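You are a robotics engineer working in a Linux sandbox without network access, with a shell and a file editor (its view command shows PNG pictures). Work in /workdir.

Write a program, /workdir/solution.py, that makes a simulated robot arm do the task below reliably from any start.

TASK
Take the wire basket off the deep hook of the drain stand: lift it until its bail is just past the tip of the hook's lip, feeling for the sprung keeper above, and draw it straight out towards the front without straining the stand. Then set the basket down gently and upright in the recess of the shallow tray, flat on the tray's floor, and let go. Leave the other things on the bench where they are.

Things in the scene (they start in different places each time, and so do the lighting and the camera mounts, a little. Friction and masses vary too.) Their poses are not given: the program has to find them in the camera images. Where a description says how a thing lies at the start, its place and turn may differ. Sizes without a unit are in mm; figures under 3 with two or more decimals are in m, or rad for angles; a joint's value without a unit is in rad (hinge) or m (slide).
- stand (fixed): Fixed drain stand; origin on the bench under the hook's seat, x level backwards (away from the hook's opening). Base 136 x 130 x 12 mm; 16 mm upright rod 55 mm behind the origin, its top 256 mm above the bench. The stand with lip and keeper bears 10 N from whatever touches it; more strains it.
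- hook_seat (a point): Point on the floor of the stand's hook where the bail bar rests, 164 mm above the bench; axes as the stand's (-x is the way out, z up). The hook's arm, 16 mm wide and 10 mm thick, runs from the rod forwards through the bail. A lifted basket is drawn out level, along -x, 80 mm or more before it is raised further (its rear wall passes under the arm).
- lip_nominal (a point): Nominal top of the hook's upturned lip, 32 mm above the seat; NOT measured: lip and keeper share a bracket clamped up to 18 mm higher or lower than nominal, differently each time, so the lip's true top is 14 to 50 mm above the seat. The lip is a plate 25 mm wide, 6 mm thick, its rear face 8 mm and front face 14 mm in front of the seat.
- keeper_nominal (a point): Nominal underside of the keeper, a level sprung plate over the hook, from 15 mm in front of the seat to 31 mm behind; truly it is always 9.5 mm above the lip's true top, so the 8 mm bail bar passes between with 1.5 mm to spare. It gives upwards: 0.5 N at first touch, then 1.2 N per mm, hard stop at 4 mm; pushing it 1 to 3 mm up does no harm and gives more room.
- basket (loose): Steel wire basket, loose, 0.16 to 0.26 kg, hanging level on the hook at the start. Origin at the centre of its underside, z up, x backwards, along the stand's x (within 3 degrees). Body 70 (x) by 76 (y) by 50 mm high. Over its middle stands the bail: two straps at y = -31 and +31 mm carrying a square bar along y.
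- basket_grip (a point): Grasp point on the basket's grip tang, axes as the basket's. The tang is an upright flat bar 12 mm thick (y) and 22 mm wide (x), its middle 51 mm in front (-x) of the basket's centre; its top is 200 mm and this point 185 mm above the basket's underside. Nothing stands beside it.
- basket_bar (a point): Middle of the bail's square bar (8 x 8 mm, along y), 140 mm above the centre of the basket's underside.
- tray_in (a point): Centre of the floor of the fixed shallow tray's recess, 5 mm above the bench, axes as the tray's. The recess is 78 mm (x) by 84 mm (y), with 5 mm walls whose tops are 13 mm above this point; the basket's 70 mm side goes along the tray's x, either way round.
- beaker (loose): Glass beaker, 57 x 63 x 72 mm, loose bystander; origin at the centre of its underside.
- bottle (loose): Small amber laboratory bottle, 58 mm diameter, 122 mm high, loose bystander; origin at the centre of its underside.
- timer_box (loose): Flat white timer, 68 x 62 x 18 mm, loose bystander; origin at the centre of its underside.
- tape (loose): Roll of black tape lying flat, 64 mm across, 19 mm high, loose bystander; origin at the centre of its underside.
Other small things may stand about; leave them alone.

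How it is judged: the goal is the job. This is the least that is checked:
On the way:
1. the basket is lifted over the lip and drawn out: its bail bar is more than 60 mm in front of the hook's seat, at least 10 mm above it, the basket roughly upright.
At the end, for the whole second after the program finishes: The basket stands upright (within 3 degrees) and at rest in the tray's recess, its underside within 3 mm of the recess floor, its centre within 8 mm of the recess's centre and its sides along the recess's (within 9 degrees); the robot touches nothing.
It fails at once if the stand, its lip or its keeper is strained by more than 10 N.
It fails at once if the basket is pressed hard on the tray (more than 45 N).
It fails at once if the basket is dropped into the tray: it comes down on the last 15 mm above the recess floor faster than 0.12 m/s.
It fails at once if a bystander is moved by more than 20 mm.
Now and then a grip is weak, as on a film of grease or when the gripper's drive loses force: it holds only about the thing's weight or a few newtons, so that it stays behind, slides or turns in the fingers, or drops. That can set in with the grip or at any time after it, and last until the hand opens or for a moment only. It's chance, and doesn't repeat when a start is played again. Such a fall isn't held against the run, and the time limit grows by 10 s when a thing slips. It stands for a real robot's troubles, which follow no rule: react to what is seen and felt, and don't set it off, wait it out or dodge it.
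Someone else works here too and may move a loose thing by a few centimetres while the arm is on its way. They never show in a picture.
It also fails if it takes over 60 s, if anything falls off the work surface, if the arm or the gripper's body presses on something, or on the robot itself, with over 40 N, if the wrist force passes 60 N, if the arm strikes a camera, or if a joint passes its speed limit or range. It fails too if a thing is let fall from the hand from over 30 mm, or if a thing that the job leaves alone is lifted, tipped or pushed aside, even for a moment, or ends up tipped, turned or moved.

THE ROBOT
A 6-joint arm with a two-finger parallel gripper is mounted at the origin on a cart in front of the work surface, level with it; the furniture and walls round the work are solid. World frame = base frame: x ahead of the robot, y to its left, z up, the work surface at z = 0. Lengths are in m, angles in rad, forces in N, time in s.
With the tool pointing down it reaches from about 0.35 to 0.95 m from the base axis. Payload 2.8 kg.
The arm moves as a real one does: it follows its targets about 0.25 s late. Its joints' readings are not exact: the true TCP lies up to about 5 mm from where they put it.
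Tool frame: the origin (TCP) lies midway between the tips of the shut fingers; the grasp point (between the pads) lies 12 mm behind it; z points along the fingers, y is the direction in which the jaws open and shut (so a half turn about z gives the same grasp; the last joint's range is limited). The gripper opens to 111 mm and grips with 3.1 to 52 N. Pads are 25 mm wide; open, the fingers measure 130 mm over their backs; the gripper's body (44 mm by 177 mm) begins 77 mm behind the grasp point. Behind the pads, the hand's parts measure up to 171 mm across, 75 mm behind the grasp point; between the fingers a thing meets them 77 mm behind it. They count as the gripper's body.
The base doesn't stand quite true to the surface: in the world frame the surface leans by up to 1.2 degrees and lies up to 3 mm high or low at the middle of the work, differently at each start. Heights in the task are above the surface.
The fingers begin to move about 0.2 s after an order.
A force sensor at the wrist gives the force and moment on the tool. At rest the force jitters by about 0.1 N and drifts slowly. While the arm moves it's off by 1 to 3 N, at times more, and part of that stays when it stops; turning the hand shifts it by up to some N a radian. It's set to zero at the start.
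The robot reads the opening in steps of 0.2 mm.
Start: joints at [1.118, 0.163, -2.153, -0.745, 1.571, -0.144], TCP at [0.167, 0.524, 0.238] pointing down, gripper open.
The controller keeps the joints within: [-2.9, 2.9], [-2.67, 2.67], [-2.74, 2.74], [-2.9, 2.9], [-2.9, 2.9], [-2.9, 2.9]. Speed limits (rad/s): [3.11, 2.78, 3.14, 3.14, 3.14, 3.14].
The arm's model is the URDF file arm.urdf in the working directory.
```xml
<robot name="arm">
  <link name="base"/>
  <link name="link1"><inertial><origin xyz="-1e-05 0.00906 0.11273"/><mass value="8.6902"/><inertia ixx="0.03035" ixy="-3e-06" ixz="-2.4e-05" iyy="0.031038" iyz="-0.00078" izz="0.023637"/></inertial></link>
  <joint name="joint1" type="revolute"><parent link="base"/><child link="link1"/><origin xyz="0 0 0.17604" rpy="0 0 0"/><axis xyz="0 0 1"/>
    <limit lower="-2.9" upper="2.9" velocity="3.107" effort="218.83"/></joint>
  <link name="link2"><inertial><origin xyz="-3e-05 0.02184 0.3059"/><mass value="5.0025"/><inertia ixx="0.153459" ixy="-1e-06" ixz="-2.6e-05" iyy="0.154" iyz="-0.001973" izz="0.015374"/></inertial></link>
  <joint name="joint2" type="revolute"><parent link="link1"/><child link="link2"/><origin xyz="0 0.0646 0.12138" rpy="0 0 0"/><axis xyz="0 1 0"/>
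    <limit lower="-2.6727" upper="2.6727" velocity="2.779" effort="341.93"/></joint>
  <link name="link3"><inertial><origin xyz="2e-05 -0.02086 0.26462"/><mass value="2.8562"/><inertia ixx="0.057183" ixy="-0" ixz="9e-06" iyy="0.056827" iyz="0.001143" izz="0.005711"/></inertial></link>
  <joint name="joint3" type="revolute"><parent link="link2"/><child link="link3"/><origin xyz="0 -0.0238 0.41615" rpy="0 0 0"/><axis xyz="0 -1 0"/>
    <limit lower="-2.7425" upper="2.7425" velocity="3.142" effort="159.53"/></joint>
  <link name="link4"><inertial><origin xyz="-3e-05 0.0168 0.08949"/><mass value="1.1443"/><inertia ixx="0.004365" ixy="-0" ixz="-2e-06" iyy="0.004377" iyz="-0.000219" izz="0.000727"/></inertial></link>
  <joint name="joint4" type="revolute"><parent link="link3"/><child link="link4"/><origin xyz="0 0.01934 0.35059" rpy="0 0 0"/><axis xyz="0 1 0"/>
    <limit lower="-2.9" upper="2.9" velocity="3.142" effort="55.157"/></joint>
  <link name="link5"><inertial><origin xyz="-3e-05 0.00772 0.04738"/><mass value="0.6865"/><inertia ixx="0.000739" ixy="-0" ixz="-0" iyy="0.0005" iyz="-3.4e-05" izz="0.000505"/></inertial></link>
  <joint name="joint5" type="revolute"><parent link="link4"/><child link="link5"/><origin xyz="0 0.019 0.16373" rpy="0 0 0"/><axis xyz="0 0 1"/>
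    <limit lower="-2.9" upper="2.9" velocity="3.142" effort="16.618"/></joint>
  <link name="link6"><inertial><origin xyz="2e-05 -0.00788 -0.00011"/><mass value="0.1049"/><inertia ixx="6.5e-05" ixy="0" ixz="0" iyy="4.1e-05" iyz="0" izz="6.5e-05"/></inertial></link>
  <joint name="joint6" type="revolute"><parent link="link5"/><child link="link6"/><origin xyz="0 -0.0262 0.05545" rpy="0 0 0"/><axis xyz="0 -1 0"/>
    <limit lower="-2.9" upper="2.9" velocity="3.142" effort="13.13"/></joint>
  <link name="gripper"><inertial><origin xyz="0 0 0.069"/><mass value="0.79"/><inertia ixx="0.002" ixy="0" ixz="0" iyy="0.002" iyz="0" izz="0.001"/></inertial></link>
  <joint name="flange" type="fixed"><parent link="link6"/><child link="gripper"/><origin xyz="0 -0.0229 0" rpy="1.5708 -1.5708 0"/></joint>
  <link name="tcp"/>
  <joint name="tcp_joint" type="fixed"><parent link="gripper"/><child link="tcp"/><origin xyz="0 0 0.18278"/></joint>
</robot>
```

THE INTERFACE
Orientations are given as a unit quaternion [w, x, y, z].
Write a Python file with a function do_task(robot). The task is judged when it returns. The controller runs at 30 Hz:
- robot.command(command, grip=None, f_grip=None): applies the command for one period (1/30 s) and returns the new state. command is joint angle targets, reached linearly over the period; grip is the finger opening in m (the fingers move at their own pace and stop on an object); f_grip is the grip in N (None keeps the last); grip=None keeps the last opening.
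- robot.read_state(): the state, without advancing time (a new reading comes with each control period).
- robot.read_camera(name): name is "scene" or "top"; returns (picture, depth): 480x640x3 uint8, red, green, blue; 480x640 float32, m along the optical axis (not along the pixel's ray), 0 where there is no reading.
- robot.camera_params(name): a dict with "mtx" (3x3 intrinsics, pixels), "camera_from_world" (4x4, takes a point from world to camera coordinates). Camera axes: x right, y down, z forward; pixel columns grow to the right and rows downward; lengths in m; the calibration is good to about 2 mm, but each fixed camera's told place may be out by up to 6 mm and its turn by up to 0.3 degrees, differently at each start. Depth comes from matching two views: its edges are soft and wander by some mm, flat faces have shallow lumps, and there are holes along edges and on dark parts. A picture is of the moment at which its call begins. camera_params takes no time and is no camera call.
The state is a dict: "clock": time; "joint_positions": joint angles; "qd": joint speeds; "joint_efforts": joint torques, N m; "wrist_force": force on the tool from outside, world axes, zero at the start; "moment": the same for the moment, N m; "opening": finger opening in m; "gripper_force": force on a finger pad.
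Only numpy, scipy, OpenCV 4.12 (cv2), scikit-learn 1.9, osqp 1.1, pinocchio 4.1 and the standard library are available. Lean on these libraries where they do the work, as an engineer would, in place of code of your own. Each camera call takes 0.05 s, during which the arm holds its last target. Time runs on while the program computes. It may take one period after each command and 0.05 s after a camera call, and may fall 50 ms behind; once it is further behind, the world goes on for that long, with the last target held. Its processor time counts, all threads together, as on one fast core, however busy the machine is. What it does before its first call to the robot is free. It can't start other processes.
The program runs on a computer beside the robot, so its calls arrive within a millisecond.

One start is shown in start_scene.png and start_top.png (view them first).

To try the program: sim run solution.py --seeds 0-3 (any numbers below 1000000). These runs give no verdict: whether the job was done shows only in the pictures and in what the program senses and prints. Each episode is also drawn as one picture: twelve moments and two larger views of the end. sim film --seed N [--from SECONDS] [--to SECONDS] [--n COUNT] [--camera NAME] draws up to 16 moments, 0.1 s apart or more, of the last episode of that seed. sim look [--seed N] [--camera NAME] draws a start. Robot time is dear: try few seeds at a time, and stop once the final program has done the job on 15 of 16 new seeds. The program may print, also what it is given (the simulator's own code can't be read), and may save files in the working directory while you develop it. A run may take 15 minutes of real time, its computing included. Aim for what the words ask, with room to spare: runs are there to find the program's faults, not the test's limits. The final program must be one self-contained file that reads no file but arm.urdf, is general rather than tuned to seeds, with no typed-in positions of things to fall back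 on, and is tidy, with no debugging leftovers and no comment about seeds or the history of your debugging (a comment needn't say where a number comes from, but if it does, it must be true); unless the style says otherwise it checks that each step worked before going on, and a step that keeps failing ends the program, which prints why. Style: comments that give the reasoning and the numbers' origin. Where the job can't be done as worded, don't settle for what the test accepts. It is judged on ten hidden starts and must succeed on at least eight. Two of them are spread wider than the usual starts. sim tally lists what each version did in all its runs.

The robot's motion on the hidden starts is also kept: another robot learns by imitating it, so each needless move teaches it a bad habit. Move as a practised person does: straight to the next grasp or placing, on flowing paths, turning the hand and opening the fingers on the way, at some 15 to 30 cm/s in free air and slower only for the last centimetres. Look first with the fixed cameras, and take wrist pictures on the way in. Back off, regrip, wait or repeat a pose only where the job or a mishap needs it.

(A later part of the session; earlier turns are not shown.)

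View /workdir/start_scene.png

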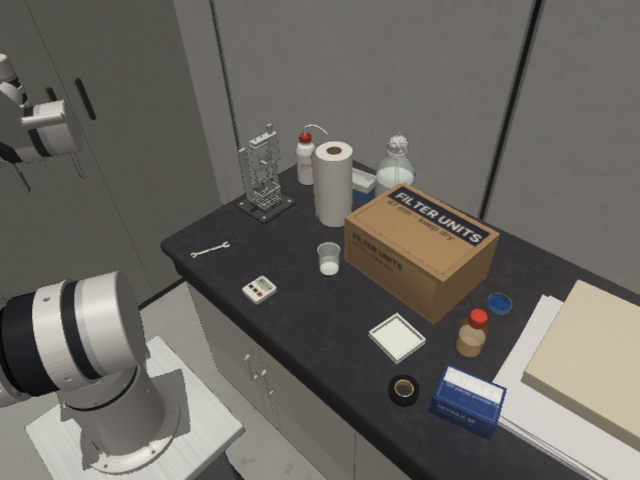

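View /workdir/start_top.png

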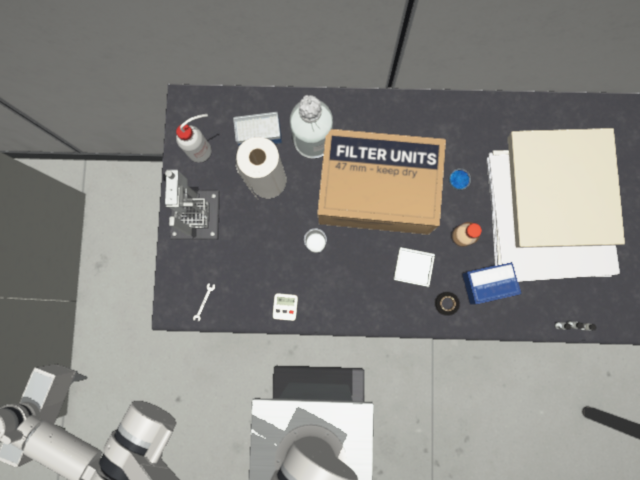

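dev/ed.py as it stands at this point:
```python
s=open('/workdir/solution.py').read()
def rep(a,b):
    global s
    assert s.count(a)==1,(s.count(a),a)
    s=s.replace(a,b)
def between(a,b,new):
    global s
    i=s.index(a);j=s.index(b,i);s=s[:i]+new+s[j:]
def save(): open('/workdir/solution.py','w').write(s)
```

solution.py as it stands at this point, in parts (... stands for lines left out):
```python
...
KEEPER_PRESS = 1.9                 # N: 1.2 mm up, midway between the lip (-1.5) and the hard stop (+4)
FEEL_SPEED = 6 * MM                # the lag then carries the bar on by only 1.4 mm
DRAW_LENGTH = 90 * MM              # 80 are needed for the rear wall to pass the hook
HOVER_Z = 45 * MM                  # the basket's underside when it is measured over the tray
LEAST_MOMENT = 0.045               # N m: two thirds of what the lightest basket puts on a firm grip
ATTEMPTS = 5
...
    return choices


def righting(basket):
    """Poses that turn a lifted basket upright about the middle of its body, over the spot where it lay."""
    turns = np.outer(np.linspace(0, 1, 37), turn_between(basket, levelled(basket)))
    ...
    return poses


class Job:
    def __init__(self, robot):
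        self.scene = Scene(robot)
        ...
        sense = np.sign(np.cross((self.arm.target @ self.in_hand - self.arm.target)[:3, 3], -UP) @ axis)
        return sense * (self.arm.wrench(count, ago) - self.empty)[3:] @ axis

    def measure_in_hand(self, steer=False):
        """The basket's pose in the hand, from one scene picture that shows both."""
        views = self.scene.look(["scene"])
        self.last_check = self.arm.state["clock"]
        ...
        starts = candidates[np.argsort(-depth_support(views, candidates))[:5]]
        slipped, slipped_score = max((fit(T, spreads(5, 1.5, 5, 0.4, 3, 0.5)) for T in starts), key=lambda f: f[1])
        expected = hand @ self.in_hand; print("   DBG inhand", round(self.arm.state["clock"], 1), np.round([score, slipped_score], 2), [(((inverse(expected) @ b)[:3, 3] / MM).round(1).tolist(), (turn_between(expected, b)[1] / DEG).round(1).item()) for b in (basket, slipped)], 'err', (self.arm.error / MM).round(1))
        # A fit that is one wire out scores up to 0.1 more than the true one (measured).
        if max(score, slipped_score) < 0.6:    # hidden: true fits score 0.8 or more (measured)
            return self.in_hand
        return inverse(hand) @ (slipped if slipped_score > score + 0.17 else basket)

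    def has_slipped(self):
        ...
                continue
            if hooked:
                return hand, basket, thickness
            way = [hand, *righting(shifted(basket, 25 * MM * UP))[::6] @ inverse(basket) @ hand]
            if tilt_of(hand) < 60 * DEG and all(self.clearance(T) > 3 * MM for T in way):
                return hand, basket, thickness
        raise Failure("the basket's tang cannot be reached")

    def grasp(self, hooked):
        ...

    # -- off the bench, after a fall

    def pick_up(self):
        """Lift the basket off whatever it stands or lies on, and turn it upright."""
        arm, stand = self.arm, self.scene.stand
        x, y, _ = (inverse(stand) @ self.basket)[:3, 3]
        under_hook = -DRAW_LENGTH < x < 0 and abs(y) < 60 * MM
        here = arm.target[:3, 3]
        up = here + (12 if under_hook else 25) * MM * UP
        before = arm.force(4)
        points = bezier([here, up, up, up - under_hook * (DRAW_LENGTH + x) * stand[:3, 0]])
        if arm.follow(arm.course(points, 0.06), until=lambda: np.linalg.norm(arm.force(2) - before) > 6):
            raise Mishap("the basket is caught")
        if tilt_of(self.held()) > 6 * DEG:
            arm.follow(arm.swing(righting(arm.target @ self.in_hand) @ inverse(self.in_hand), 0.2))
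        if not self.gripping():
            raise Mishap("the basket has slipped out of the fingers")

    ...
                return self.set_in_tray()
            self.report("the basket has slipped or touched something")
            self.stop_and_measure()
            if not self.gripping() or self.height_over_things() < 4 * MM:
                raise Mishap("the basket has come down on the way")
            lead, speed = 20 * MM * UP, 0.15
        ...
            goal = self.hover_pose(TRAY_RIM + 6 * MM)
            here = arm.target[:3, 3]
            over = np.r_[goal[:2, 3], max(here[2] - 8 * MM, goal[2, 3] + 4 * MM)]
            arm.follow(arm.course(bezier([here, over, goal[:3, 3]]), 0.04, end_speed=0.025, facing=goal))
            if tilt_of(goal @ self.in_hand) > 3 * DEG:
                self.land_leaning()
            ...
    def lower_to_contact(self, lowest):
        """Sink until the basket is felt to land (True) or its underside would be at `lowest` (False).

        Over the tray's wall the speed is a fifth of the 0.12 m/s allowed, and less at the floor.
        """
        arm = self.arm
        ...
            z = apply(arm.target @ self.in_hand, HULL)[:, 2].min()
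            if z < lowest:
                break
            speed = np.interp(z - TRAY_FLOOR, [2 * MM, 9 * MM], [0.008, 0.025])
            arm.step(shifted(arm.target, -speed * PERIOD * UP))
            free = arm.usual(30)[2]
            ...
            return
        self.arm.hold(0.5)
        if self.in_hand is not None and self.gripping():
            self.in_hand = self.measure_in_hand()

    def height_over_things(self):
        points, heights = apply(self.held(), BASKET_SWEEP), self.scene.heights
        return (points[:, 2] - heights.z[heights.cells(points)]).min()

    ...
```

```bash
cd /workdir/dev; python - <<'E'
from ed import *
between('def righting(','class Job:','''def righting(basket, drift):
    """Poses that turn a lifted basket upright about its body's middle, which drifts away from the base."""
    share = np.linspace(0, 1, 37)
    turns = np.outer(share, turn_between(basket, levelled(basket)))
    poses = basket @ pose_stack(turns, 0 * turns, 25 * MM * UP)
    lowest = apply(poses, HULL)[..., 2].min(1)
    poses[:, 2, 3] += lowest[0] - lowest + 15 * MM * share
    poses[:, :2, 3] += np.outer(np.minimum(2 * share, 1) * drift, basket[:2, 3] / np.linalg.norm(basket[:2, 3]))
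    return poses


''')
between('            way = [hand, *righting','        raise Failure("the basket\'s tang','''            if (tilt_of(hand) < 60 * DEG and self.clearance(hand) > 3 * MM
                    and self.plan_righting(shifted(basket, LIFT_OFF * UP), inverse(hand) @ basket) is not None):
                return hand, basket, thickness
''')
rep('''            arm.follow(arm.swing(righting(arm.target @ self.in_hand) @ inverse(self.in_hand), 0.2))
''','''            poses = self.plan_righting(arm.target @ self.in_hand, self.in_hand)
            if poses is None:
                raise Mishap("there is no room to turn the basket upright")
            arm.follow(arm.swing(poses, 0.2))
''')
rep('''    def pick_up(self):''','''    def plan_righting(self, basket, in_hand):
        """Hand poses that turn the basket upright, on the spot if the arm's reach allows; or None."""
        for drift in (0, 0.05, 0.1):
            baskets = righting(basket, drift)
            hands = baskets @ inverse(in_hand)
            if ((drift == 0 or all(self.height_over_things(B) > 3 * MM for B in baskets[::4]))
                    and all(self.clearance(T) > 3 * MM for T in hands[::4])):
                return hands
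        return None

    def pick_up(self):''')
rep("(12 if under_hook else 25) * MM * UP","(12 * MM if under_hook else LIFT_OFF) * UP")
rep("HOVER_Z = 45","LIFT_OFF = 28 * MM                 # over the tray and the flat bystanders, 19 mm at most\nHOVER_Z = 45")
rep('''    def height_over_things(self):
        points, heights = apply(self.held(), BASKET_SWEEP), self.scene.heights''','''    def height_over_things(self, basket):
        points, heights = apply(basket, BASKET_SWEEP), self.scene.heights''')
rep("self.height_over_things() < 4","self.height_over_things(self.held()) < 4")
rep('''    def measure_in_hand(self, steer=False):
        """The basket's pose in the hand, from one scene picture that shows both."""''','''    def measure_in_hand(self, steer=False, margin=0.17):
        """The basket's pose in the hand, from one scene picture that shows both.

        A slipped pose is believed if it scores `margin` more than the expected one; without
        any slip, a fit that is one wire out has scored up to 0.12 more (measured).
        """''')
rep('''        # A fit that is one wire out scores up to 0.1 more than the true one (measured).
''','')
rep("< 0.6:    # hidden: true fits score 0.8 or more (measured)","< 0.55:    # hidden; even in shadow a true fit scores about 0.7")
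rep("score + 0.17 else","score + margin else")
rep("            self.in_hand = self.measure_in_hand()\n","            self.in_hand = self.measure_in_hand(margin=0.04)\n")
rep("[0.008, 0.025])","[0.008, 0.02])")
rep("the speed is a fifth of","the speed is a sixth of")
rep("end_speed=0.025, facing","end_speed=0.02, facing")
import re
import ed
open('/workdir/dev/debug_version.py','w').write(ed.s)
ed.s=re.sub(r'^.*print\("   DBG.*\n','',ed.s,flags=re.M)
save()
E
cat -n ../solution.py | sed -n '1,60p;395,1200p'
```

```bash
cd /workdir; awk 'length>118{print FILENAME": "FNR": "length}' solution.py; wc -l solution.py; sed -n '745,1010p' solution.py
```

```text
     1	"""Take the wire basket off the drain stand's hook and set it down in the tray.
     2	
     3	1. Both fixed cameras find the bench, the stand, the basket and the tray.
     4	2. On the way in, the scene camera measures the gripper's body.  Hand and
     5	   target are then known in the same picture, so the errors of the camera's
     6	   place and of the joint readings cancel.
     7	3. The basket is lifted until the keeper is felt, then drawn out level.
     8	4. It is carried past the bystanders, measured again over the tray, and
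     9	   lowered until the floor is felt.
    10	After a slip the basket is put down or looked for, and taken afresh.
    11	
    12	Poses are 4x4 matrices in the bench frame: the world frame levelled to the
    13	bench as the scene camera sees it.  The hand frame has its origin at the TCP,
    14	z up (against the fingers) and y along the jaws' travel.  Units are m, rad, N
    15	and s; shapes are given in mm.  Sizes come from the task's description unless
    16	marked "measured", which means taken from camera pictures or logged motion.
    17	"""
    18	import itertools
    19	from collections import deque
    20	from pathlib import Path
    21	
    22	import cv2
    23	import numpy as np
    24	import pinocchio as pin
    25	from scipy.spatial.transform import Rotation
    26	from sklearn.cluster import DBSCAN
    27	
    28	MM = 1e-3
    29	DEG = np.pi / 180
    30	PERIOD = 1 / 30
    31	UP = np.array([0.0, 0.0, 1.0])
    32	
    33	SEAT_Z = 164 * MM
    34	HANGING_Z = SEAT_Z - 136 * MM      # the bar's underside is 136 mm above the basket's
    35	TANG_X, TANG_TOP = -51 * MM, 200 * MM
    36	BAR, BAR_HALF = np.array([0, 0, 140 * MM]), 4 * MM
    37	TRAY_FLOOR, TRAY_RIM = 5 * MM, 18 * MM
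    38	BRACKET_OVER_KEEPER = 15.5 * MM    # measured: bracket's top as seen, minus the keeper as felt
    39	
    40	
    41	class Failure(Exception):
    42	    """The job cannot go on; the message says why."""
    43	
    44	
    45	class Mishap(Exception):
    46	    """A step went wrong in a way that a fresh grasp may mend."""
    47	
    48	
    49	# ---------------------------------------------------------------- geometry
    50	
    51	def pose(xyz=(0, 0, 0), yaw=0.0, pitch=0.0, roll=0.0):
    52	    T = np.eye(4)
    53	    T[:3, :3] = pin.rpy.rpyToMatrix(float(roll), float(pitch), float(yaw))
    54	    T[:3, 3] = xyz
    55	    return T
    56	
    57	
    58	def inverse(T):
    59	    return np.linalg.inv(T)
    60	
   395	    if on_top.sum() < 10:
   396	        raise Failure("the stand's bracket is not in view")
   397	    return np.median(local[on_top, 2])
   398	
   399	
   400	def basket_skeleton():
   401	    """Centre lines of the basket's parts, with the mean and spread of the depth read behind them.
   402	
   403	    Measured: the tang reads true, on its near face; thin parts blur into the background.
   404	    """
   405	    tang = lattice([-51], [0], range(50, 195, 8))
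   406	    thin = np.vstack([lattice([0], range(-28, 29, 8), [140]), lattice([0], [-31, 31], range(60, 131, 14)),
   407	                      np.c_[outline(34, 37, 3), np.full(12, 48)]])
   408	    counts = [len(tang), len(thin)]
   409	    return np.vstack([tang, thin]) * MM, np.repeat([-6, 10], counts) * MM, np.repeat([12, 28], counts) * MM
   410	
   411	
   412	SKELETON, SKELETON_BEHIND, SKELETON_BLUR = basket_skeleton()
   413	# The basket's outermost points: body's corners, bar's ends, tang's foot and top.
   414	HULL = np.vstack([lattice([-35, 35], [-38, 38], [0, 50]), lattice([-4, 4], [-33, 33], [144]),
   415	                  lattice([-62, -40], [-6, 6], [40, 200])]) * MM
   416	
   417	
   418	def depth_support(views, poses):
   419	    """For each of a stack of basket poses, how well the depth bears it out (at most 1)."""
   420	    points, support = apply(poses, SKELETON), 0.0
   421	    for view in views:
   422	        pixels, z = view.project(points)
   423	        seen = view.depth_at(pixels)
   424	        off = (seen - z - SKELETON_BEHIND) / SKELETON_BLUR
   425	        eye_z = view.eye()[2]
   426	        raised = eye_z + (points[..., 2] - eye_z) * seen / z > 14 * MM    # not the bench or the stand's base
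   427	        # A hole or something in front says little; seeing right through a part speaks against it.
   428	        vote = np.where((seen == 0) | (off < -4), 0.2, raised * np.exp(-off ** 2) - 0.5 * (off > 2))
   429	        support += vote.mean(1) / len(views)
   430	    return support
   431	
   432	
   433	def pose_stack(rotation_vectors, shifts, about=np.zeros(3)):
   434	    """Poses that turn about a common point and then shift."""
   435	    T = np.tile(np.eye(4), (len(shifts), 1, 1))
   436	    T[:, :3, :3] = Rotation.from_rotvec(rotation_vectors).as_matrix()
   437	    T[:, :3, 3] = shifts + about - T[:, :3, :3] @ about
   438	    return T
   439	
   440	
   441	def resting_poses(middle):
   442	    """Ways for a fallen basket to rest on the bench near a point: upright, propped or lying."""
   443	    # Pitch and roll: seven with a face of the hull on the bench, five as if leaning on something.
   444	    faces = np.array([(0, 0), (-34, 0), (108, 0), (0, 93), (0, -93), (-50, 90), (-50, -90),
   445	                      (60, 0), (0, 65), (0, -65), (-35, 60), (-35, -60)]) * DEG
   446	    turned = np.array([pose(yaw=yaw) @ pose(pitch=pitch, roll=roll)
   447	                       for pitch, roll in faces for yaw in np.arange(0, 360, 12) * DEG])
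   448	    turned[:, :2, 3] = middle[:2] - apply(turned, SKELETON).mean(1)[:, :2]
   449	    turned[:, 2, 3] = 4 * MM - apply(turned, HULL)[..., 2].min(1)
   450	    shifts = lattice(np.arange(-42, 43, 14), np.arange(-42, 43, 14), [0]) * MM
   451	    return (pose_stack(0 * shifts, shifts)[:, None] @ turned).reshape(-1, 4, 4)
   452	
   453	
   454	def clusters(points):
   455	    """Groups of points that hang together in plan, largest first."""
   456	    labels = DBSCAN(eps=20 * MM, min_samples=6).fit_predict(points[:, :2])
   457	    return sorted((points[labels == k] for k in range(labels.max() + 1)), key=len, reverse=True)
   458	
   459	
   460	def search_basket(views, poses, tries=10):
   461	    """The free basket's pose and score, from many rough candidates.
   462	
   463	    The best few unlike ones climb the depth's support by random steps; the colour edges finish.
   464	    """
   465	    random = np.random.default_rng(0)
   466	    support, points, fits = depth_support(views, poses), apply(poses, SKELETON[::6]), []
   467	    for _ in range(tries):
   468	        k = support.argmax()
   469	        support[np.linalg.norm(points - points[k], axis=2).max(1) < 25 * MM] = -np.inf
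   470	        T = poses[k]
   471	        for size in (8, 6, 4, 3, 2):
   472	            steps = random.normal(size=(2, 300, 3)) * size
   473	            trials = T @ pose_stack(steps[0] * DEG, steps[1] * MM, SKELETON.mean(0))
   474	            T = trials[depth_support(views, trials).argmax()]
   475	        for _ in range(2):
   476	            T, found = fit_edges(views, BASKET, T, spreads(6, 6, 6, 4, 4, 6))
   477	        fits.append((T, found + depth_support(views, T[None])[0]))
   478	    return max(fits, key=lambda fit: fit[1])
   479	
   480	
   481	class Scene:
   482	    """The cameras and what they have found: stand, keeper, tray, basket and obstacles."""
   483	
   484	    def __init__(self, robot):
   485	        self.robot = robot
   486	        self.cameras = {}
   487	        for name in ("scene", "top"):
   488	            params = robot.camera_params(name)
   489	            self.cameras[name] = (params["mtx"], params["camera_from_world"])
   490	        views = scene, top = self.look()
   491	        # The depth's lumps change from picture to picture, so three are averaged.
   492	        depths = np.array([top.depth] + [robot.read_camera("top")[1] for _ in range(2)])
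   493	        top.depth = depths.sum(0) / np.maximum((depths > 0).sum(0, dtype=np.float32), 1)
   494	
   495	        # Levelling each camera on the bench removes its errors of height and tilt.
   496	        planes = [bench_plane(view) for view in views]
   497	        for view, plane in zip(views, planes):
   498	            view.T = view.T @ plane_frame(plane)
   499	        self.world_from_bench = plane_frame(np.mean(planes, axis=0))
   500	
   501	        points = top.cloud().reshape(-1, 3)
   502	        heights = HeightMap(points)
   503	        stand_top, bracket = self.find_stand(top, points, heights)
   504	        tray_top = self.find_tray(top, heights)
   505	
   506	        # The scene camera sees both a little elsewhere.  It is the one that will watch
   507	        # the hand, so its fits are kept and the top camera is moved to agree with them.
   508	        self.tray, _ = best_fit([scene], TRAY, [S @ tray_top for S in SHIFTS], spreads(10, 10, 0, 0, 0, 0.5))
   509	        shape = stand_shape(bracket)
   510	        stand, _ = fit_edges([scene], shape, shifted(stand_top, (self.tray - tray_top)[:3, 3]),
   511	                             spreads(4, 4, 0, 0, 0, 0.5))
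   512	        turn = np.angle(complex(*(stand - self.tray)[:2, 3]) / complex(*(stand_top - tray_top)[:2, 3]))
   513	        scene_from_top = pose(self.tray[:3, 3], turn) @ pose(-tray_top[:3, 3])
   514	        top.T = top.T @ inverse(scene_from_top)
   515	        self.cameras = {"scene": (scene.K, scene.T), "top": (top.K, top.T)}
   516	
   517	        self.stand, _ = fit_edges(views, shape, stand, spreads(3, 3, 0, 0, 0, 3), reaches=(2, 1.5, 1.5))
   518	        self.keeper_z = bracket - BRACKET_OVER_KEEPER
   519	        self.basket, _ = fit_edges(views, BASKET, self.stand @ pose(HANGING_Z * UP), spreads(2, 4, 0, 0, 0, 3))
   520	        points = apply(scene_from_top, points)
   521	        self.heights = HeightMap(points)
   522	        self.forget_basket()
   523	        self.edge_distance = self.heights.distance_from_edge(points)
   524	        self.heights.z[self.edge_distance == 0] = 0    # what stands beside the bench is the arm itself
   525	
   526	    def look(self, names=("scene", "top")):
   527	        return [View(*self.robot.read_camera(name), *self.cameras[name]) for name in names]
   528	
   529	    @staticmethod
   530	    def find_stand(top, points, heights):
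   531	        rough, share = heights.match(STAND_TEMPLATE, np.arange(0, 360, 6) * DEG)
   532	        if share < 0.65:
   533	            raise Failure("no stand with a basket on its hook was found")
   534	        shape = stand_shape(bracket_height(points, rough))
   535	        stand, _ = fit_edges([top], shape, rough, spreads(6, 6, 0, 0, 0, 6), reaches=(4, 3, 3, 2, 2, 1.5, 1.5))
   536	        return stand, bracket_height(points, stand)
   537	
   538	    @staticmethod
   539	    def find_tray(top, heights):
   540	        rough, share = heights.match(TRAY_TEMPLATE, np.arange(0, 90, 6) * DEG)
   541	        # Its sides differ by only 6 mm, so the colour edges decide which of them is x.
   542	        tray, found = best_fit([top], TRAY, [rough, rough @ pose(yaw=np.pi / 2)], spreads(6, 6, 0, 0, 0, 6))
   543	        if share < 0.6 or found < 0.5:
   544	            raise Failure("the tray was not found")
   545	        return tray
   546	
   547	    @staticmethod
   548	    def low_points(view):
   549	        """What stands on the bench, without the arm and the false points beside depth edges."""
   550	        cloud = view.cloud(stride=2)
   551	        high = (cloud[..., 2] > 0.21).astype(np.uint8)
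   552	        depth = view.depth[::2, ::2]
   553	        step = cv2.morphologyEx(depth, cv2.MORPH_GRADIENT, np.ones((2, 2), np.uint8))
   554	        return cloud[(cv2.dilate(high, np.ones((7, 7), np.uint8)) == 0) & (step < 30 * MM) & (depth > 0)]
   555	
   556	    def new_points(self, views):
   557	        """Points that stand well above what was there before."""
   558	        points = np.vstack([self.low_points(view) for view in views])
   559	        before = self.heights.grown(8 * MM)[self.heights.cells(points)]
   560	        return points[points[:, 2] > before + 15 * MM]
   561	
   562	    def update_obstacles(self, views, basket):
   563	        """Add what has moved since the first look; old places stay marked, as the arm hides some."""
   564	        points = self.new_points(views)
   565	        off = np.abs(apply(inverse(basket), points) - np.array([-12, 0, 100]) * MM)
   566	        self.heights.add(points[(off > np.array([80, 70, 140]) * MM).any(1)])
   567	
   568	    def forget_basket(self):
   569	        """Clear the hanging basket from the obstacles, leaving the stand's base plate and bracket."""
   570	        cells = HeightMap.CORNER + HeightMap.CELL * np.indices(HeightMap.SIZE).reshape(2, -1).T
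   571	        x, y, _ = apply(inverse(self.stand), np.c_[cells, np.zeros(len(cells))]).T / MM
   572	        basket = (x > -76) & (x < 48) & (np.abs(y) < 54) & ((x < -22) | (np.abs(y) > 22))
   573	        z = self.heights.z.reshape(-1)
   574	        z[basket] = np.minimum(z[basket], 12 * MM)
   575	
   576	    def find_on_hook(self, view):
   577	        """The basket's pose if it hangs level on the hook's arm or on top of its lip, else None."""
   578	        lip_top = self.keeper_z - 9.5 * MM
   579	        places = np.vstack([lattice(range(-4, 33, 4), range(-12, 13, 4), [HANGING_Z / MM]),
   580	                            lattice([-11], range(-12, 13, 4), [(HANGING_Z + lip_top - SEAT_Z) / MM])]) * MM
   581	        poses = self.stand @ pose_stack(0 * places, places)
   582	        support = depth_support([view], poses)
   583	        if support.max() < 0.4:
   584	            return None
   585	        fits = [fit_edges([view], BASKET, T, spreads(3, 3, 0, 0, 0, 3)) for T in poses[np.argsort(-support)[:8]]]
   586	        return max(fits, key=lambda fit: fit[1] + depth_support([view], fit[0][None])[0])[0]
   587	
   588	    def find_basket(self, views, last_pose):
   589	        """The basket's pose and score: on the hook, where it last was, or in whatever is new near there."""
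   590	        hanging = self.find_on_hook(views[0])
   591	        if hanging is not None:
   592	            return hanging, 1.0
   593	        poses = [last_pose[None]]
   594	        points = self.new_points(views)
   595	        points = points[np.linalg.norm(points[:, :2] - last_pose[:2, 3], axis=1) < 0.4]
   596	        if len(points) > 20:
   597	            poses += [resting_poses(cluster.mean(0)) for cluster in clusters(points)[:2]]
   598	        return search_basket(views, np.concatenate(poses))
   599	
   600	
   601	# --------------------------------------------------------------------- arm
   602	
   603	HAND_FROM_TOOL = np.diag([1.0, -1.0, -1.0, 1.0])
   604	FLANGE = 182.8 * MM * UP           # in the hand's frame, from arm.urdf
   605	JOINT_RANGE = np.array([2.9, 2.67, 2.74, 2.9, 2.9, 2.9]) - 0.02
   606	MAX_JOINT_STEP = 2.0 * PERIOD      # well under the lowest speed limit, 2.78 rad/s
< truncated lines 273-612 >
...rom one scene picture that shows both.
   947	
   948	        A slipped pose is believed if it scores `margin` more than the expected one; without
   949	        any slip, a fit that is one wire out has scored up to 0.12 more (measured).
   950	        """
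   951	        views = self.scene.look(["scene"])
   952	        self.last_check = self.arm.state["clock"]
   953	        hand = self.arm.sight(views[0], steer)
   954	
   955	        def fit(start, spread):
   956	            basket, found = fit_edges(views, HELD_BASKET, start, spread)
   957	            return basket, found + depth_support(views, basket[None])[0]
   958	
   959	        # The jaws fix all but sliding and pitching in their plane; the small spreads
   960	        # in y and roll cover the error of the hand's own measurement.
   961	        basket, score = fit(hand @ self.in_hand, spreads(2.5, 1, 2, 0.3, 1, 0.5))
   962	        candidates = hand @ SLIPS @ self.in_hand
   963	        starts = candidates[np.argsort(-depth_support(views, candidates))[:5]]
   964	        slipped, slipped_score = max((fit(T, spreads(5, 1.5, 5, 0.4, 3, 0.5)) for T in starts), key=lambda f: f[1])
   965	        if max(score, slipped_score) < 0.55:    # hidden; even in shadow a true fit scores about 0.7
   966	            return self.in_hand
   967	        return inverse(hand) @ (slipped if slipped_score > score + margin else basket)
   968	
   969	    def has_slipped(self):
   970	        """Ask the scene camera whether the basket has moved in the jaws (over 9 mm anywhere)."""
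   971	        seen = self.measure_in_hand()
   972	        return np.linalg.norm(apply(seen, HULL) - apply(self.in_hand, HULL), axis=1).max() > 9 * MM
   973	
   974	    def grip_lost(self):
   975	        """A watch for moves with the basket: have the pads lost it, or their force, or its moment?
   976	
   977	        The sensor's errors in motion are as large as that moment, so the camera has the last word.
   978	        """
   979	        if not self.gripping() or self.arm.state["gripper_force"] < GRIP_FORCE / 2:
   980	            return True
   981	        now, before = self.grip_moment(4), self.grip_moment(10, ago=6)
   982	        # Its zero holds only until the hand turns; after that only a sudden drop counts.
   983	        suspect = (before > LEAST_MOMENT and now < min(0.4 * before, before - LEAST_MOMENT)
   984	                   or now < LEAST_MOMENT / 2 and self.on_hook(self.held()))
   985	        return suspect and self.arm.state["clock"] > self.last_check + 0.25 and self.has_slipped()
   986	
   987	    # -- grasping
   988	
   989	    def clearance(self, hand):
   990	        """How far hand and wrist stay over the bench's things; -inf out of reach."""
   991	        wrist, heights = self.arm.wrist_points(hand), self.scene.heights
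   992	        if wrist is None:
   993	            return -np.inf
   994	        # The wrist's links are about 50 mm in radius (measured).
   995	        parts = [(apply(hand, np.vstack([BODY_SWEEP, FINGER_SWEEP])), 6 * MM), (wrist - 50 * MM * UP, 50 * MM)]
   996	        return min((points[:, 2] - heights.grown(margin)[heights.cells(points)]).min() for points, margin in parts)
   997	
   998	    def turn_to(self, hand):
   999	        return np.linalg.norm(turn_between(self.arm.target, hand))
  1000	
  1001	    def over_tray(self, in_hand, z):
  1002	        """The hand's pose for an upright basket over the recess, whichever way round is nearer."""
  1003	        tray = shifted(self.scene.tray, self.aim)
  1004	        options = [tray @ pose(z * UP, yaw) @ inverse(in_hand) for yaw in (0, np.pi)]
  1005	        options = [T for T in options if self.arm.joints_for(T) is not None]
  1006	        if not options:
  1007	            raise Failure("the tray is out of the arm's reach")
  1008	        return min(options, key=lambda T: self.turn_to(T) + 100 * max(0, 15 * MM - self.clearance(T)))
  1009	
  1010	    def choose_grasp(self, hooked):
  1011	        """The hand's pose, the basket's pose once gripped, and the thickness between the jaws."""
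  1012	        basket, choices = self.basket, grasp_choices()
  1013	        if hooked:    # the jaws will square the basket to the stand, as the way out needs
  1014	            basket = pose(apply(basket, GRASP[:3, 3]), yaw_of(self.scene.stand)) @ inverse(GRASP)
  1015	            choices = choices[:2]
  1016	        options = [(basket @ on_basket, thickness, handicap) for on_basket, thickness, handicap in choices]
  1017	        options.sort(key=lambda o: o[2] + 1.2 * tilt_of(o[0]) + 0.15 * self.turn_to(o[0]))
  1018	        for hand, thickness, _ in options:
  1019	            if self.arm.joints_for(hand) is None:
  1020	                continue
  1021	            if hooked:
  1022	                return hand, basket, thickness
  1023	            if (tilt_of(hand) < 60 * DEG and self.clearance(hand) > 3 * MM
  1024	                    and self.plan_righting(shifted(basket, LIFT_OFF * UP), inverse(hand) @ basket) is not None):
  1025	                return hand, basket, thickness
  1026	        raise Failure("the basket's tang cannot be reached")
  1027	
  1028	    def grasp(self, hooked):
  1029	        arm = self.arm
  1030	        goal, basket, self.thickness = self.choose_grasp(hooked)
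  1031	        axis, opening = goal[:3, 2], self.thickness + JAW_ROOM
  1032	        start, above = arm.target[:3, 3], goal[:3, 3] + ABOVE_TANG * axis
  1033	        distance = np.linalg.norm(above - start)
  1034	        if distance > 12 * MM or self.turn_to(goal) > 10 * DEG:
  1035	            # An arc that comes down along the tang, from the side away from the stand's bracket.
  1036	            crest = above + min(0.2 * distance, 35 * MM) * axis
  1037	            front = crest - hooked * min(0.2 * distance, 50 * MM) * basket[:3, 0]
  1038	            front[2] = max(front[2], start[2])
  1039	            rising = start + (front - start) * [0.2, 0.2, 1.0]
  1040	            arm.follow(arm.course(bezier([start, rising, front, crest, above]), end_speed=0.06, facing=goal),
  1041	                       grip=opening)
  1042	        arm.follow(arm.course(line(arm.target[:3, 3], above - 12 * MM * axis), 0.06, end_speed=0.06, facing=goal),
  1043	                   grip=opening)
  1044	
  1045	        # The hand, a quarter second behind its target, is now some 15 mm short of the tang.
  1046	        views = self.scene.look(["scene"])
  1047	        arm.sight(views[0])
  1048	        shifts = lattice(range(-40, 41, 5), range(-40, 41, 5), [0]) * MM
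  1049	        elsewhere = depth_support(views, pose_stack(0 * shifts, shifts) @ self.basket).max()
  1050	        if elsewhere > depth_support(views, self.basket[None])[0] + 0.25:
  1051	            raise Mishap("the basket has been moved")
  1052	        before = arm.force(8)
  1053	        if arm.follow(arm.straight(goal[:3, 3] - arm.target[:3, 3], 0.08),
  1054	                      until=lambda: (arm.force(2) - before) @ axis > 4):
  1055	            raise Mishap("the fingers met something on the way down")
  1056	
  1057	        # While the hand arrives and the fingers close in, see whether a bystander has been moved.
  1058	        arm.hold(0.1, grip=self.thickness + 14 * MM, f_grip=GRIP_FORCE)
  1059	        self.scene.update_obstacles(self.scene.look(), self.basket)
  1060	        self.close_fingers()
  1061	        self.in_hand = inverse(goal) @ basket
  1062	        self.in_hand[[0, 2], 3] = (inverse(arm.hand()) @ basket)[[0, 2], 3]
  1063	
  1064	    def close_fingers(self):
  1065	        """Close gently while the hand begins to rise.
  1066	
  1067	        The joints' reversal, which takes about 0.5 s (measured), is then over
  1068	        before the basket is gripped and cannot press it on the hook.
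  1069	        """
  1070	        arm = self.arm
  1071	        arm.take_up_friction(UP)
  1072	        arm.brake(coast=0.6)
  1073	        for tick in range(45):
  1074	            gap = 14 * MM - 2 * MM * max(0, tick - 3)
  1075	            if arm.state["opening"] > self.thickness + 10 * MM:
  1076	                self.empty = arm.wrench(6)
  1077	            arm.step(shifted(arm.target, FEEL_SPEED * PERIOD * UP),
  1078	                     grip=self.thickness + gap if gap > -6 * MM else 0.0)
  1079	            if gap <= -6 * MM and arm.state["gripper_force"] > 1 and self.gripping():
  1080	                return
  1081	        raise Mishap("the fingers did not close on the tang")
  1082	
  1083	    # -- off the hook
  1084	
  1085	    def bar_top(self):
  1086	        return apply(self.held(), BAR)[2] + BAR_HALF
  1087	
  1088	    def unhook(self):
  1089	        arm, out = self.arm, -self.scene.stand[:3, 0]
  1090	
  1091	        # Briskly to 5 mm under where the keeper was seen, easing 2 mm back from the lip.
  1092	        rise = max(self.scene.keeper_z - 5 * MM - self.bar_top() - (arm.target - arm.hand())[2, 3], 2 * MM)
  1093	        points = line(arm.target[:3, 3], arm.target[:3, 3] + rise * UP - 2 * MM * out)
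  1094	        s = arc_lengths(points)
  1095	        limit = np.minimum(0.05, np.minimum(0.015 + 5 * s, 0.01 + 4 * (s[-1] - s)))
  1096	
  1097	        def hindered():
  1098	            # 6.5 N is the heaviest basket and a keeper near its stop.
  1099	            lifted = arm.hand()[2, 3] > points[0, 2] + 6 * MM
  1100	            return arm.force(2)[2] - self.empty[2] < -6.5 or lifted and self.grip_lost()
  1101	
  1102	        if arm.follow(arm.course(points, limit, end_speed=FEEL_SPEED), until=hindered):
  1103	            raise Mishap("the basket slipped or caught on the way up")
  1104	
  1105	        # Only a push that lasts once the hand is at rest proves that the bar is over the lip.
  1106	        for _ in range(4):
  1107	            hanging = self.feel_for_keeper()
  1108	            arm.take_up_friction(out)
  1109	            arm.hold(0.1)
  1110	            if self.has_slipped():
  1111	                raise Mishap("the basket has slipped in the fingers")
  1112	            arm.hold(0.07)
  1113	            pressed = hanging[2] - arm.force(3)[2]
  1114	            if pressed > 1.1:
  1115	                break
  1116	            arm.take_up_friction(UP)
  1117	        else:
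  1118	            raise Mishap("the keeper was not felt for certain")
  1119	
  1120	        # Straight out, trimming the height to the keeper's force; slowly until the
  1121	        # bar is past lip and keeper, 21 mm on.
  1122	        start = arm.target[:3, 3]
  1123	        points = line(start, start + DRAW_LENGTH * out)
  1124	        s = arc_lengths(points)
  1125	        points[:, 2] += np.clip((KEEPER_PRESS - pressed) / KEEPER_RATE, -2 * MM, MM) * ease(s / (4 * MM))
  1126	        limit = np.interp(s, np.array([0, 3, 10, 22, 50]) * MM, [0.01, 0.018, 0.02, 0.04, 0.12])
  1127	
  1128	        def trouble():
  1129	            load = arm.force(2) - hanging
  1130	            if (arm.hand()[:3, 3] - start) @ out < 20 * MM:
  1131	                return load @ out < -3 or load[2] < -6 or self.grip_lost()
  1132	            return load @ out < -5 or not self.gripping()
  1133	
  1134	        if arm.follow(arm.course(points, limit, end_speed=0.12), until=trouble):
  1135	            raise Mishap("the basket did not come out freely")
  1136	
  1137	    def feel_for_keeper(self):
  1138	        """Creep up until the keeper pushes back; returns the wrist force of the free-hanging basket.
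  1139	
  1140	        The sensor's offset wanders in motion, so each reading is compared with those just before.
  1141	        """
  1142	        arm = self.arm
  1143	        for tick in itertools.count():
  1144	            arm.step(shifted(arm.target, FEEL_SPEED * PERIOD * UP))
  1145	            hanging = arm.usual(20)[:3]
  1146	            pressed = hanging[2] - arm.force(2)[2]
  1147	            # The keeper is seen to within 3 mm (measured); far below that, a light push is noise.
  1148	            if pressed > (1.1 if self.bar_top() > self.scene.keeper_z - 5 * MM else 2.2):
  1149	                more = (KEEPER_PRESS - pressed) / KEEPER_RATE
  1150	                arm.step(shifted(arm.target, ((arm.hand() - arm.target)[2, 3] + more) * UP))
  1151	                arm.hold(0.1)
  1152	                return hanging
  1153	            if self.grip_lost():
  1154	                raise Mishap("the basket has slipped in the fingers")
  1155	            if self.bar_top() > self.scene.keeper_z + 7 * MM:
  1156	                raise Mishap("the keeper was not felt")
  1157	
  1158	    # -- off the bench, after a fall
  1159	
  1160	    def plan_righting(self, basket, in_hand):
  1161	        """Hand poses that turn the basket upright, on the spot if the arm's reach allows; or None."""
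  1162	        for drift in (0, 0.05, 0.1):
  1163	            baskets = righting(basket, drift)
  1164	            hands = baskets @ inverse(in_hand)
  1165	            if ((drift == 0 or all(self.height_over_things(B) > 3 * MM for B in baskets[::4]))
  1166	                    and all(self.clearance(T) > 3 * MM for T in hands[::4])):
  1167	                return hands
  1168	        return None
  1169	
  1170	    def pick_up(self):
  1171	        """Lift the basket off whatever it stands or lies on, and turn it upright."""
  1172	        arm, stand = self.arm, self.scene.stand
  1173	        x, y, _ = (inverse(stand) @ self.basket)[:3, 3]
  1174	        under_hook = -DRAW_LENGTH < x < 0 and abs(y) < 60 * MM
  1175	        here = arm.target[:3, 3]
  1176	        up = here + (12 * MM if under_hook else LIFT_OFF) * UP
  1177	        before = arm.force(4)
  1178	        points = bezier([here, up, up, up - under_hook * (DRAW_LENGTH + x) * stand[:3, 0]])
  1179	        if arm.follow(arm.course(points, 0.06), until=lambda: np.linalg.norm(arm.force(2) - before) > 6):
  1180	            raise Mishap("the basket is caught")
  1181	        if tilt_of(self.held()) > 6 * DEG:
  1182	            poses = self.plan_righting(arm.target @ self.in_hand, self.in_hand)
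  1183	            if poses is None:
  1184	                raise Mishap("there is no room to turn the basket upright")
  1185	            arm.follow(arm.swing(poses, 0.2))
  1186	        if not self.gripping():
  1187	            raise Mishap("the basket has slipped out of the fingers")
  1188	
  1189	    # -- to the tray
  1190	
  1191	    def deliver(self, from_hook):
  1192	        """Carry the basket to the tray and set it down; one that has only turned in the jaws is taken on."""
  1193	        arm = self.arm
  1194	        lead = -20 * MM * self.scene.stand[:3, 0] if from_hook else 30 * MM * UP
  1195	        speed = FREE_SPEED
  1196	        for _ in range(3):
  1197	            goal = self.hover_pose(HOVER_Z)
  1198	            points = self.plan_carry(goal, lead)
  1199	            bumped = lambda: np.linalg.norm(arm.force(2) - arm.force(8, ago=4)) > 7
  1200	            watch = self.grip_lost if speed == FREE_SPEED else lambda: not self.gripping()
```

```text
1406 solution.py
            self.step(**grip)

    def brake(self, coast=0.0):
        """Stop short: put the target, which runs ahead of the hand, back to all but a share of its lead."""
        self.step(shifted(self.target, (1 - coast) * (self.hand() - self.target)[:3, 3]))
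        self.speed = 0.0

    def take_up_friction(self, direction):
        """Wind up the joints' servos for a move in this direction.

        A joint that has to reverse sticks until its integrator has crossed the
        friction band, and the hand strays by 2 to 3 mm meanwhile (measured), which
        is all the room there is at the hook.  A target offset of torque / gain that
        fades with the servo's reset time makes just that torque step, without motion.
        """
        q = np.array(self.state["joint_positions"])
        rates = np.linalg.solve(jacobian(q), np.r_[self.world_from_bench[:3, :3] @ direction, 0, 0, 0])[:4]
        present = (self.state["joint_efforts"] - pin.computeGeneralizedGravity(MODEL, DATA, q))[:4]
        change = JOINT_FRICTION * np.sign(rates) - np.clip(present, -JOINT_FRICTION, JOINT_FRICTION)
        moving = np.abs(rates) > 0.15     # rad per metre; the others hardly turn
        self.preload[:4], self.preload_time = moving * change / SERVO_GAIN, self.state["clock"]

    def course(self, points, speed=FREE_SPEED, end_speed=0.0, facing=None, turned=None):
        """Hand poses, one per period, along a dense polyline, from the present speed to end_speed.

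        speed is a limit, or one for each point.  The hand turns to the rotation of
        the pose `facing`; turned is the share of that turn done at each point.
        """
        s = arc_lengths(points) + np.arange(len(points)) * 1e-9
        start = self.target[:3, :3]
        turn = np.zeros(3) if facing is None else turn_between(self.target, facing)
        if turned is None:
            turned = turn_share(s / s[-1])
        v = np.minimum(speed, TURN_SPEED / (np.gradient(turned, s) * np.linalg.norm(turn) + 1e-6))
        v[0], v[-1] = min(v[0], self.speed), min(v[-1], end_speed)
        # The fastest profile under these limits that keeps within the acceleration.
        reach = 2 * ACCELERATION * s
        v = np.sqrt(np.maximum(0, np.minimum(np.minimum.accumulate(v ** 2 - reach) + reach,
                                             np.minimum.accumulate((v ** 2 + reach)[::-1])[::-1] - reach)))
        t = np.r_[0, np.cumsum(2 * np.diff(s) / (v[1:] + v[:-1] + 1e-9))]
        for now in np.linspace(0, t[-1], 1 + max(1, round(t[-1] / PERIOD)))[1:]:
            T = pose([np.interp(now, t, column) for column in points.T])
            T[:3, :3] = start @ pin.exp3(turn * np.interp(now, t, turned))
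            yield T

    def straight(self, by, *args, **options):
        here = self.target[:3, 3]
        return self.course(line(here, here + by), *args, **options)

    def swing(self, poses, speed):
        """A course through hand poses that turn evenly about one axis."""
        return self.course(np.array([T[:3, 3] for T in poses]), speed, facing=poses[-1],
                           turned=np.linspace(0, 1, len(poses)))

    def follow(self, poses, until=None, **grip):
        """Run through the poses; returns True if until() cut the move short."""
        for T in poses:
            self.step(T, **grip)
            if until is not None and until():
                # From speed, a dead stop would overshoot and swing back.
                self.brake(coast=0.5 if self.speed > 0.04 else 0.0)
                return True
        return False


# --------------------------------------------------------------------- job

# The fingertips go 36 mm down the tang, so that the whole of the pads bears the basket's moment.
GRASP = pose([TANG_X, 0, TANG_TOP - 36 * MM])
PADS = 14 * MM                     # the middle of the contact, above the TCP
JAW_ROOM = 38 * MM                 # opening beyond the tang's thickness: twice the worst error before sighting
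GRIP_FORCE = 50.0
ABOVE_TANG = 52 * MM               # from the grasp to 16 mm over the tang's top
KEEPER_RATE = 1.2 / MM
KEEPER_PRESS = 1.9                 # N: 1.2 mm up, midway between the lip (-1.5) and the hard stop (+4)
FEEL_SPEED = 6 * MM                # the lag then carries the bar on by only 1.4 mm
DRAW_LENGTH = 90 * MM              # 80 are needed for the rear wall to pass the hook
LIFT_OFF = 28 * MM                 # over the tray and the flat bystanders, 19 mm at most
HOVER_Z = 45 * MM                  # the basket's underside when it is measured over the tray
LEAST_MOMENT = 0.045               # N m: two thirds of what the lightest basket puts on a firm grip
ATTEMPTS = 5

# What must clear the bench's things: the basket's floor and hull, and the gripper's body and fingers.
BASKET_SWEEP = np.vstack([lattice(np.linspace(-35, 35, 4), np.linspace(-38, 38, 4), [0]) * MM, HULL])
BODY_SWEEP = lattice([-22, 22], np.linspace(-88, 88, 7), [89, 183]) * MM
FINGER_SWEEP = lattice([-12, 12], [-38, 38], [0, 45]) * MM

# How the basket can move in the jaws (in the hand's frame): pitch about the pads, slide, shift.
SLIPS = lattice(range(-36, 37, 3), range(-8, 9, 4), range(-36, 7, 6))
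SLIPS = pose_stack(np.outer(SLIPS[:, 0] * DEG, [0, 1, 0]), np.insert(SLIPS[:, 1:] * MM, 1, 0, axis=1), PADS * UP)


def grasp_choices():
    """(Hand's pose on the basket, thickness between the jaws, handicap), the plain grasp first.

    The slanted ones, also across the tang's width, serve a basket that has toppled; the
    low ones serve when its tang points at the arm's base and the top is too near to reach.
    """
    choices = [(GRASP @ pose(yaw=yaw), 12 * MM, 0.0) for yaw in (0, np.pi)]
    for z, quarter, slant in itertools.product((180, 130, 85), range(4), (-80, -65, -50, -35, 35, 50, 65, 80)):
        across_width = quarter % 2 == 1
        if z == 180 or across_width and abs(slant) > 50:    # else the hand would foul tang or bail
            hand = pose([TANG_X, 0, z * MM], quarter * np.pi / 2, slant * DEG) @ pose(-PADS * UP)
            choices.append((hand, (22 if across_width else 12) * MM, 0.3 + 1.3 * abs(slant) * DEG + (z < 180)))
    return choices


def righting(basket, drift):
    """Poses that turn a lifted basket upright about its body's middle, which drifts away from the base."""
    share = np.linspace(0, 1, 37)
    turns = np.outer(share, turn_between(basket, levelled(basket)))
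    poses = basket @ pose_stack(turns, 0 * turns, 25 * MM * UP)
    lowest = apply(poses, HULL)[..., 2].min(1)
    poses[:, 2, 3] += lowest[0] - lowest + 15 * MM * share
    poses[:, :2, 3] += np.outer(np.minimum(2 * share, 1) * drift, basket[:2, 3] / np.linalg.norm(basket[:2, 3]))
    return poses


class Job:
    def __init__(self, robot):
        self.scene = Scene(robot)
        self.arm = Arm(robot, self.scene.world_from_bench)
        self.basket = self.scene.basket     # its pose while it is not held
        self.in_hand = None                 # its pose in the hand's frame while it is
        self.thickness = 12 * MM            # of the tang, between the jaws
        self.empty = np.zeros(6)            # wrist reading just before the fingers closed
        self.aim = np.zeros(3)              # correction to the tray's place, learnt by touch
        self.last_check = -np.inf           # when the camera last checked the grip

    def run(self):
        for _ in range(ATTEMPTS):
            try:
                hooked = self.on_hook(self.basket)
                self.grasp(hooked)
                if hooked:
                    self.unhook()
                else:
                    self.pick_up()
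                self.deliver(hooked)
            except Mishap as mishap:
                self.report(mishap)
                self.make_safe()
            self.release()
            self.locate_basket()
            if self.in_tray(self.basket):
                return
        raise Failure(f"the basket is not in the tray after {ATTEMPTS} attempts")

    def report(self, what):
        print(f"{self.arm.state['clock']:.1f} s: {what}")

    # -- where the basket is

    def bar_on_stand(self, basket):
        """The middle of the bail's bar in the stand's frame."""
        return apply(inverse(self.scene.stand) @ basket, BAR)

    def on_hook(self, basket):
        """Whether the bar is over the hook or its lip, whose front face is 14 mm before the seat."""
        x, y, z = self.bar_on_stand(basket)
        return -14 * MM - BAR_HALF < x < 45 * MM and abs(y) < 30 * MM and z > SEAT_Z - BAR_HALF

    def in_tray(self, basket):
        """Flat in the recess; on a wall it would stand 13 mm higher or lean by 10 degrees."""
        local = inverse(shifted(self.scene.tray, self.aim)) @ basket
        return (np.linalg.norm(local[:2, 3]) < 8 * MM and abs(local[2, 3] - TRAY_FLOOR) < 5 * MM
                and tilt_of(local) < 4.5 * DEG and abs(wrapped(yaw_of(local), np.pi)) < 9 * DEG)

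    def locate_basket(self):
        """Find the basket after letting go; if the arm hides it, draw the hand back and look again."""
        arm, scene = self.arm, self.scene
        views = scene.look(["scene"])
        basket, found = fit_edges(views, BASKET, self.basket, spreads(2, 2, 2, 1, 1, 2))
        score = found + depth_support(views, basket[None])[0]
        if score < 0.8 or not self.in_tray(basket):
            basket, score = scene.find_basket(views + scene.look(["top"]), self.basket)
        if score < 0.85:
            hand = arm.target[:3, 3]
            aside = np.r_[-np.sign(hand[1]) * 0.15 * np.cross(UP, hand)[:2] / np.linalg.norm(hand[:2]), 0]
            arm.follow(arm.course(bezier([hand, hand + 0.1 * UP, hand + 0.1 * UP + aside])))
            arm.hold(LAG)
            basket, score = scene.find_basket(scene.look(), self.basket)
        if score < 0.7:
            raise Failure("the basket cannot be found")
        self.basket = basket

    # -- the basket in the hand

    def held(self):
        return self.arm.hand() @ self.in_hand

    def gripping(self):
        return abs(self.arm.state["opening"] - self.thickness) < 4 * MM

    def grip_moment(self, count, ago=0):
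        """The moment about the jaws' axis with which a firmly held basket hangs (positive)."""
        axis = self.arm.target[:3, 1]
        sense = np.sign(np.cross((self.arm.target @ self.in_hand - self.arm.target)[:3, 3], -UP) @ axis)
        return sense * (self.arm.wrench(count, ago) - self.empty)[3:] @ axis

    def measure_in_hand(self, steer=False, margin=0.17):
        """The basket's pose in the hand, from one scene picture that shows both.

        A slipped pose is believed if it scores `margin` more than the expected one; without
        any slip, a fit that is one wire out has scored up to 0.12 more (measured).
        """
        views = self.scene.look(["scene"])
        self.last_check = self.arm.state["clock"]
        hand = self.arm.sight(views[0], steer)

        def fit(start, spread):
            basket, found = fit_edges(views, HELD_BASKET, start, spread)
            return basket, found + depth_support(views, basket[None])[0]

        # The jaws fix all but sliding and pitching in their plane; the small spreads
        # in y and roll cover the error of the hand's own measurement.
        basket, score = fit(hand @ self.in_hand, spreads(2.5, 1, 2, 0.3, 1, 0.5))
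        candidates = hand @ SLIPS @ self.in_hand
        starts = candidates[np.argsort(-depth_support(views, candidates))[:5]]
        slipped, slipped_score = max((fit(T, spreads(5, 1.5, 5, 0.4, 3, 0.5)) for T in starts), key=lambda f: f[1])
        if max(score, slipped_score) < 0.55:    # hidden; even in shadow a true fit scores about 0.7
            return self.in_hand
        return inverse(hand) @ (slipped if slipped_score > score + margin else basket)

    def has_slipped(self):
        """Ask the scene camera whether the basket has moved in the jaws (over 9 mm anywhere)."""
        seen = self.measure_in_hand()
        return np.linalg.norm(apply(seen, HULL) - apply(self.in_hand, HULL), axis=1).max() > 9 * MM

    def grip_lost(self):
        """A watch for moves with the basket: have the pads lost it, or their force, or its moment?

        The sensor's errors in motion are as large as that moment, so the camera has the last word.
        """
        if not self.gripping() or self.arm.state["gripper_force"] < GRIP_FORCE / 2:
            return True
        now, before = self.grip_moment(4), self.grip_moment(10, ago=6)
        # Its zero holds only until the hand turns; after that only a sudden drop counts.
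        suspect = (before > LEAST_MOMENT and now < min(0.4 * before, before - LEAST_MOMENT)
                   or now < LEAST_MOMENT / 2 and self.on_hook(self.held()))
        return suspect and self.arm.state["clock"] > self.last_check + 0.25 and self.has_slipped()

    # -- grasping

    def clearance(self, hand):
        """How far hand and wrist stay over the bench's things; -inf out of reach."""
        wrist, heights = self.arm.wrist_points(hand), self.scene.heights
        if wrist is None:
            return -np.inf
        # The wrist's links are about 50 mm in radius (measured).
        parts = [(apply(hand, np.vstack([BODY_SWEEP, FINGER_SWEEP])), 6 * MM), (wrist - 50 * MM * UP, 50 * MM)]
        return min((points[:, 2] - heights.grown(margin)[heights.cells(points)]).min() for points, margin in parts)

    def turn_to(self, hand):
        return np.linalg.norm(turn_between(self.arm.target, hand))

    def over_tray(self, in_hand, z):
        """The hand's pose for an upright basket over the recess, whichever way round is nearer."""
        tray = shifted(self.scene.tray, self.aim)
        options = [tray @ pose(z * UP, yaw) @ inverse(in_hand) for yaw in (0, np.pi)]
        options = [T for T in options if self.arm.joints_for(T) is not None]
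        if not options:
            raise Failure("the tray is out of the arm's reach")
        return min(options, key=lambda T: self.turn_to(T) + 100 * max(0, 15 * MM - self.clearance(T)))

    def choose_grasp(self, hooked):
```

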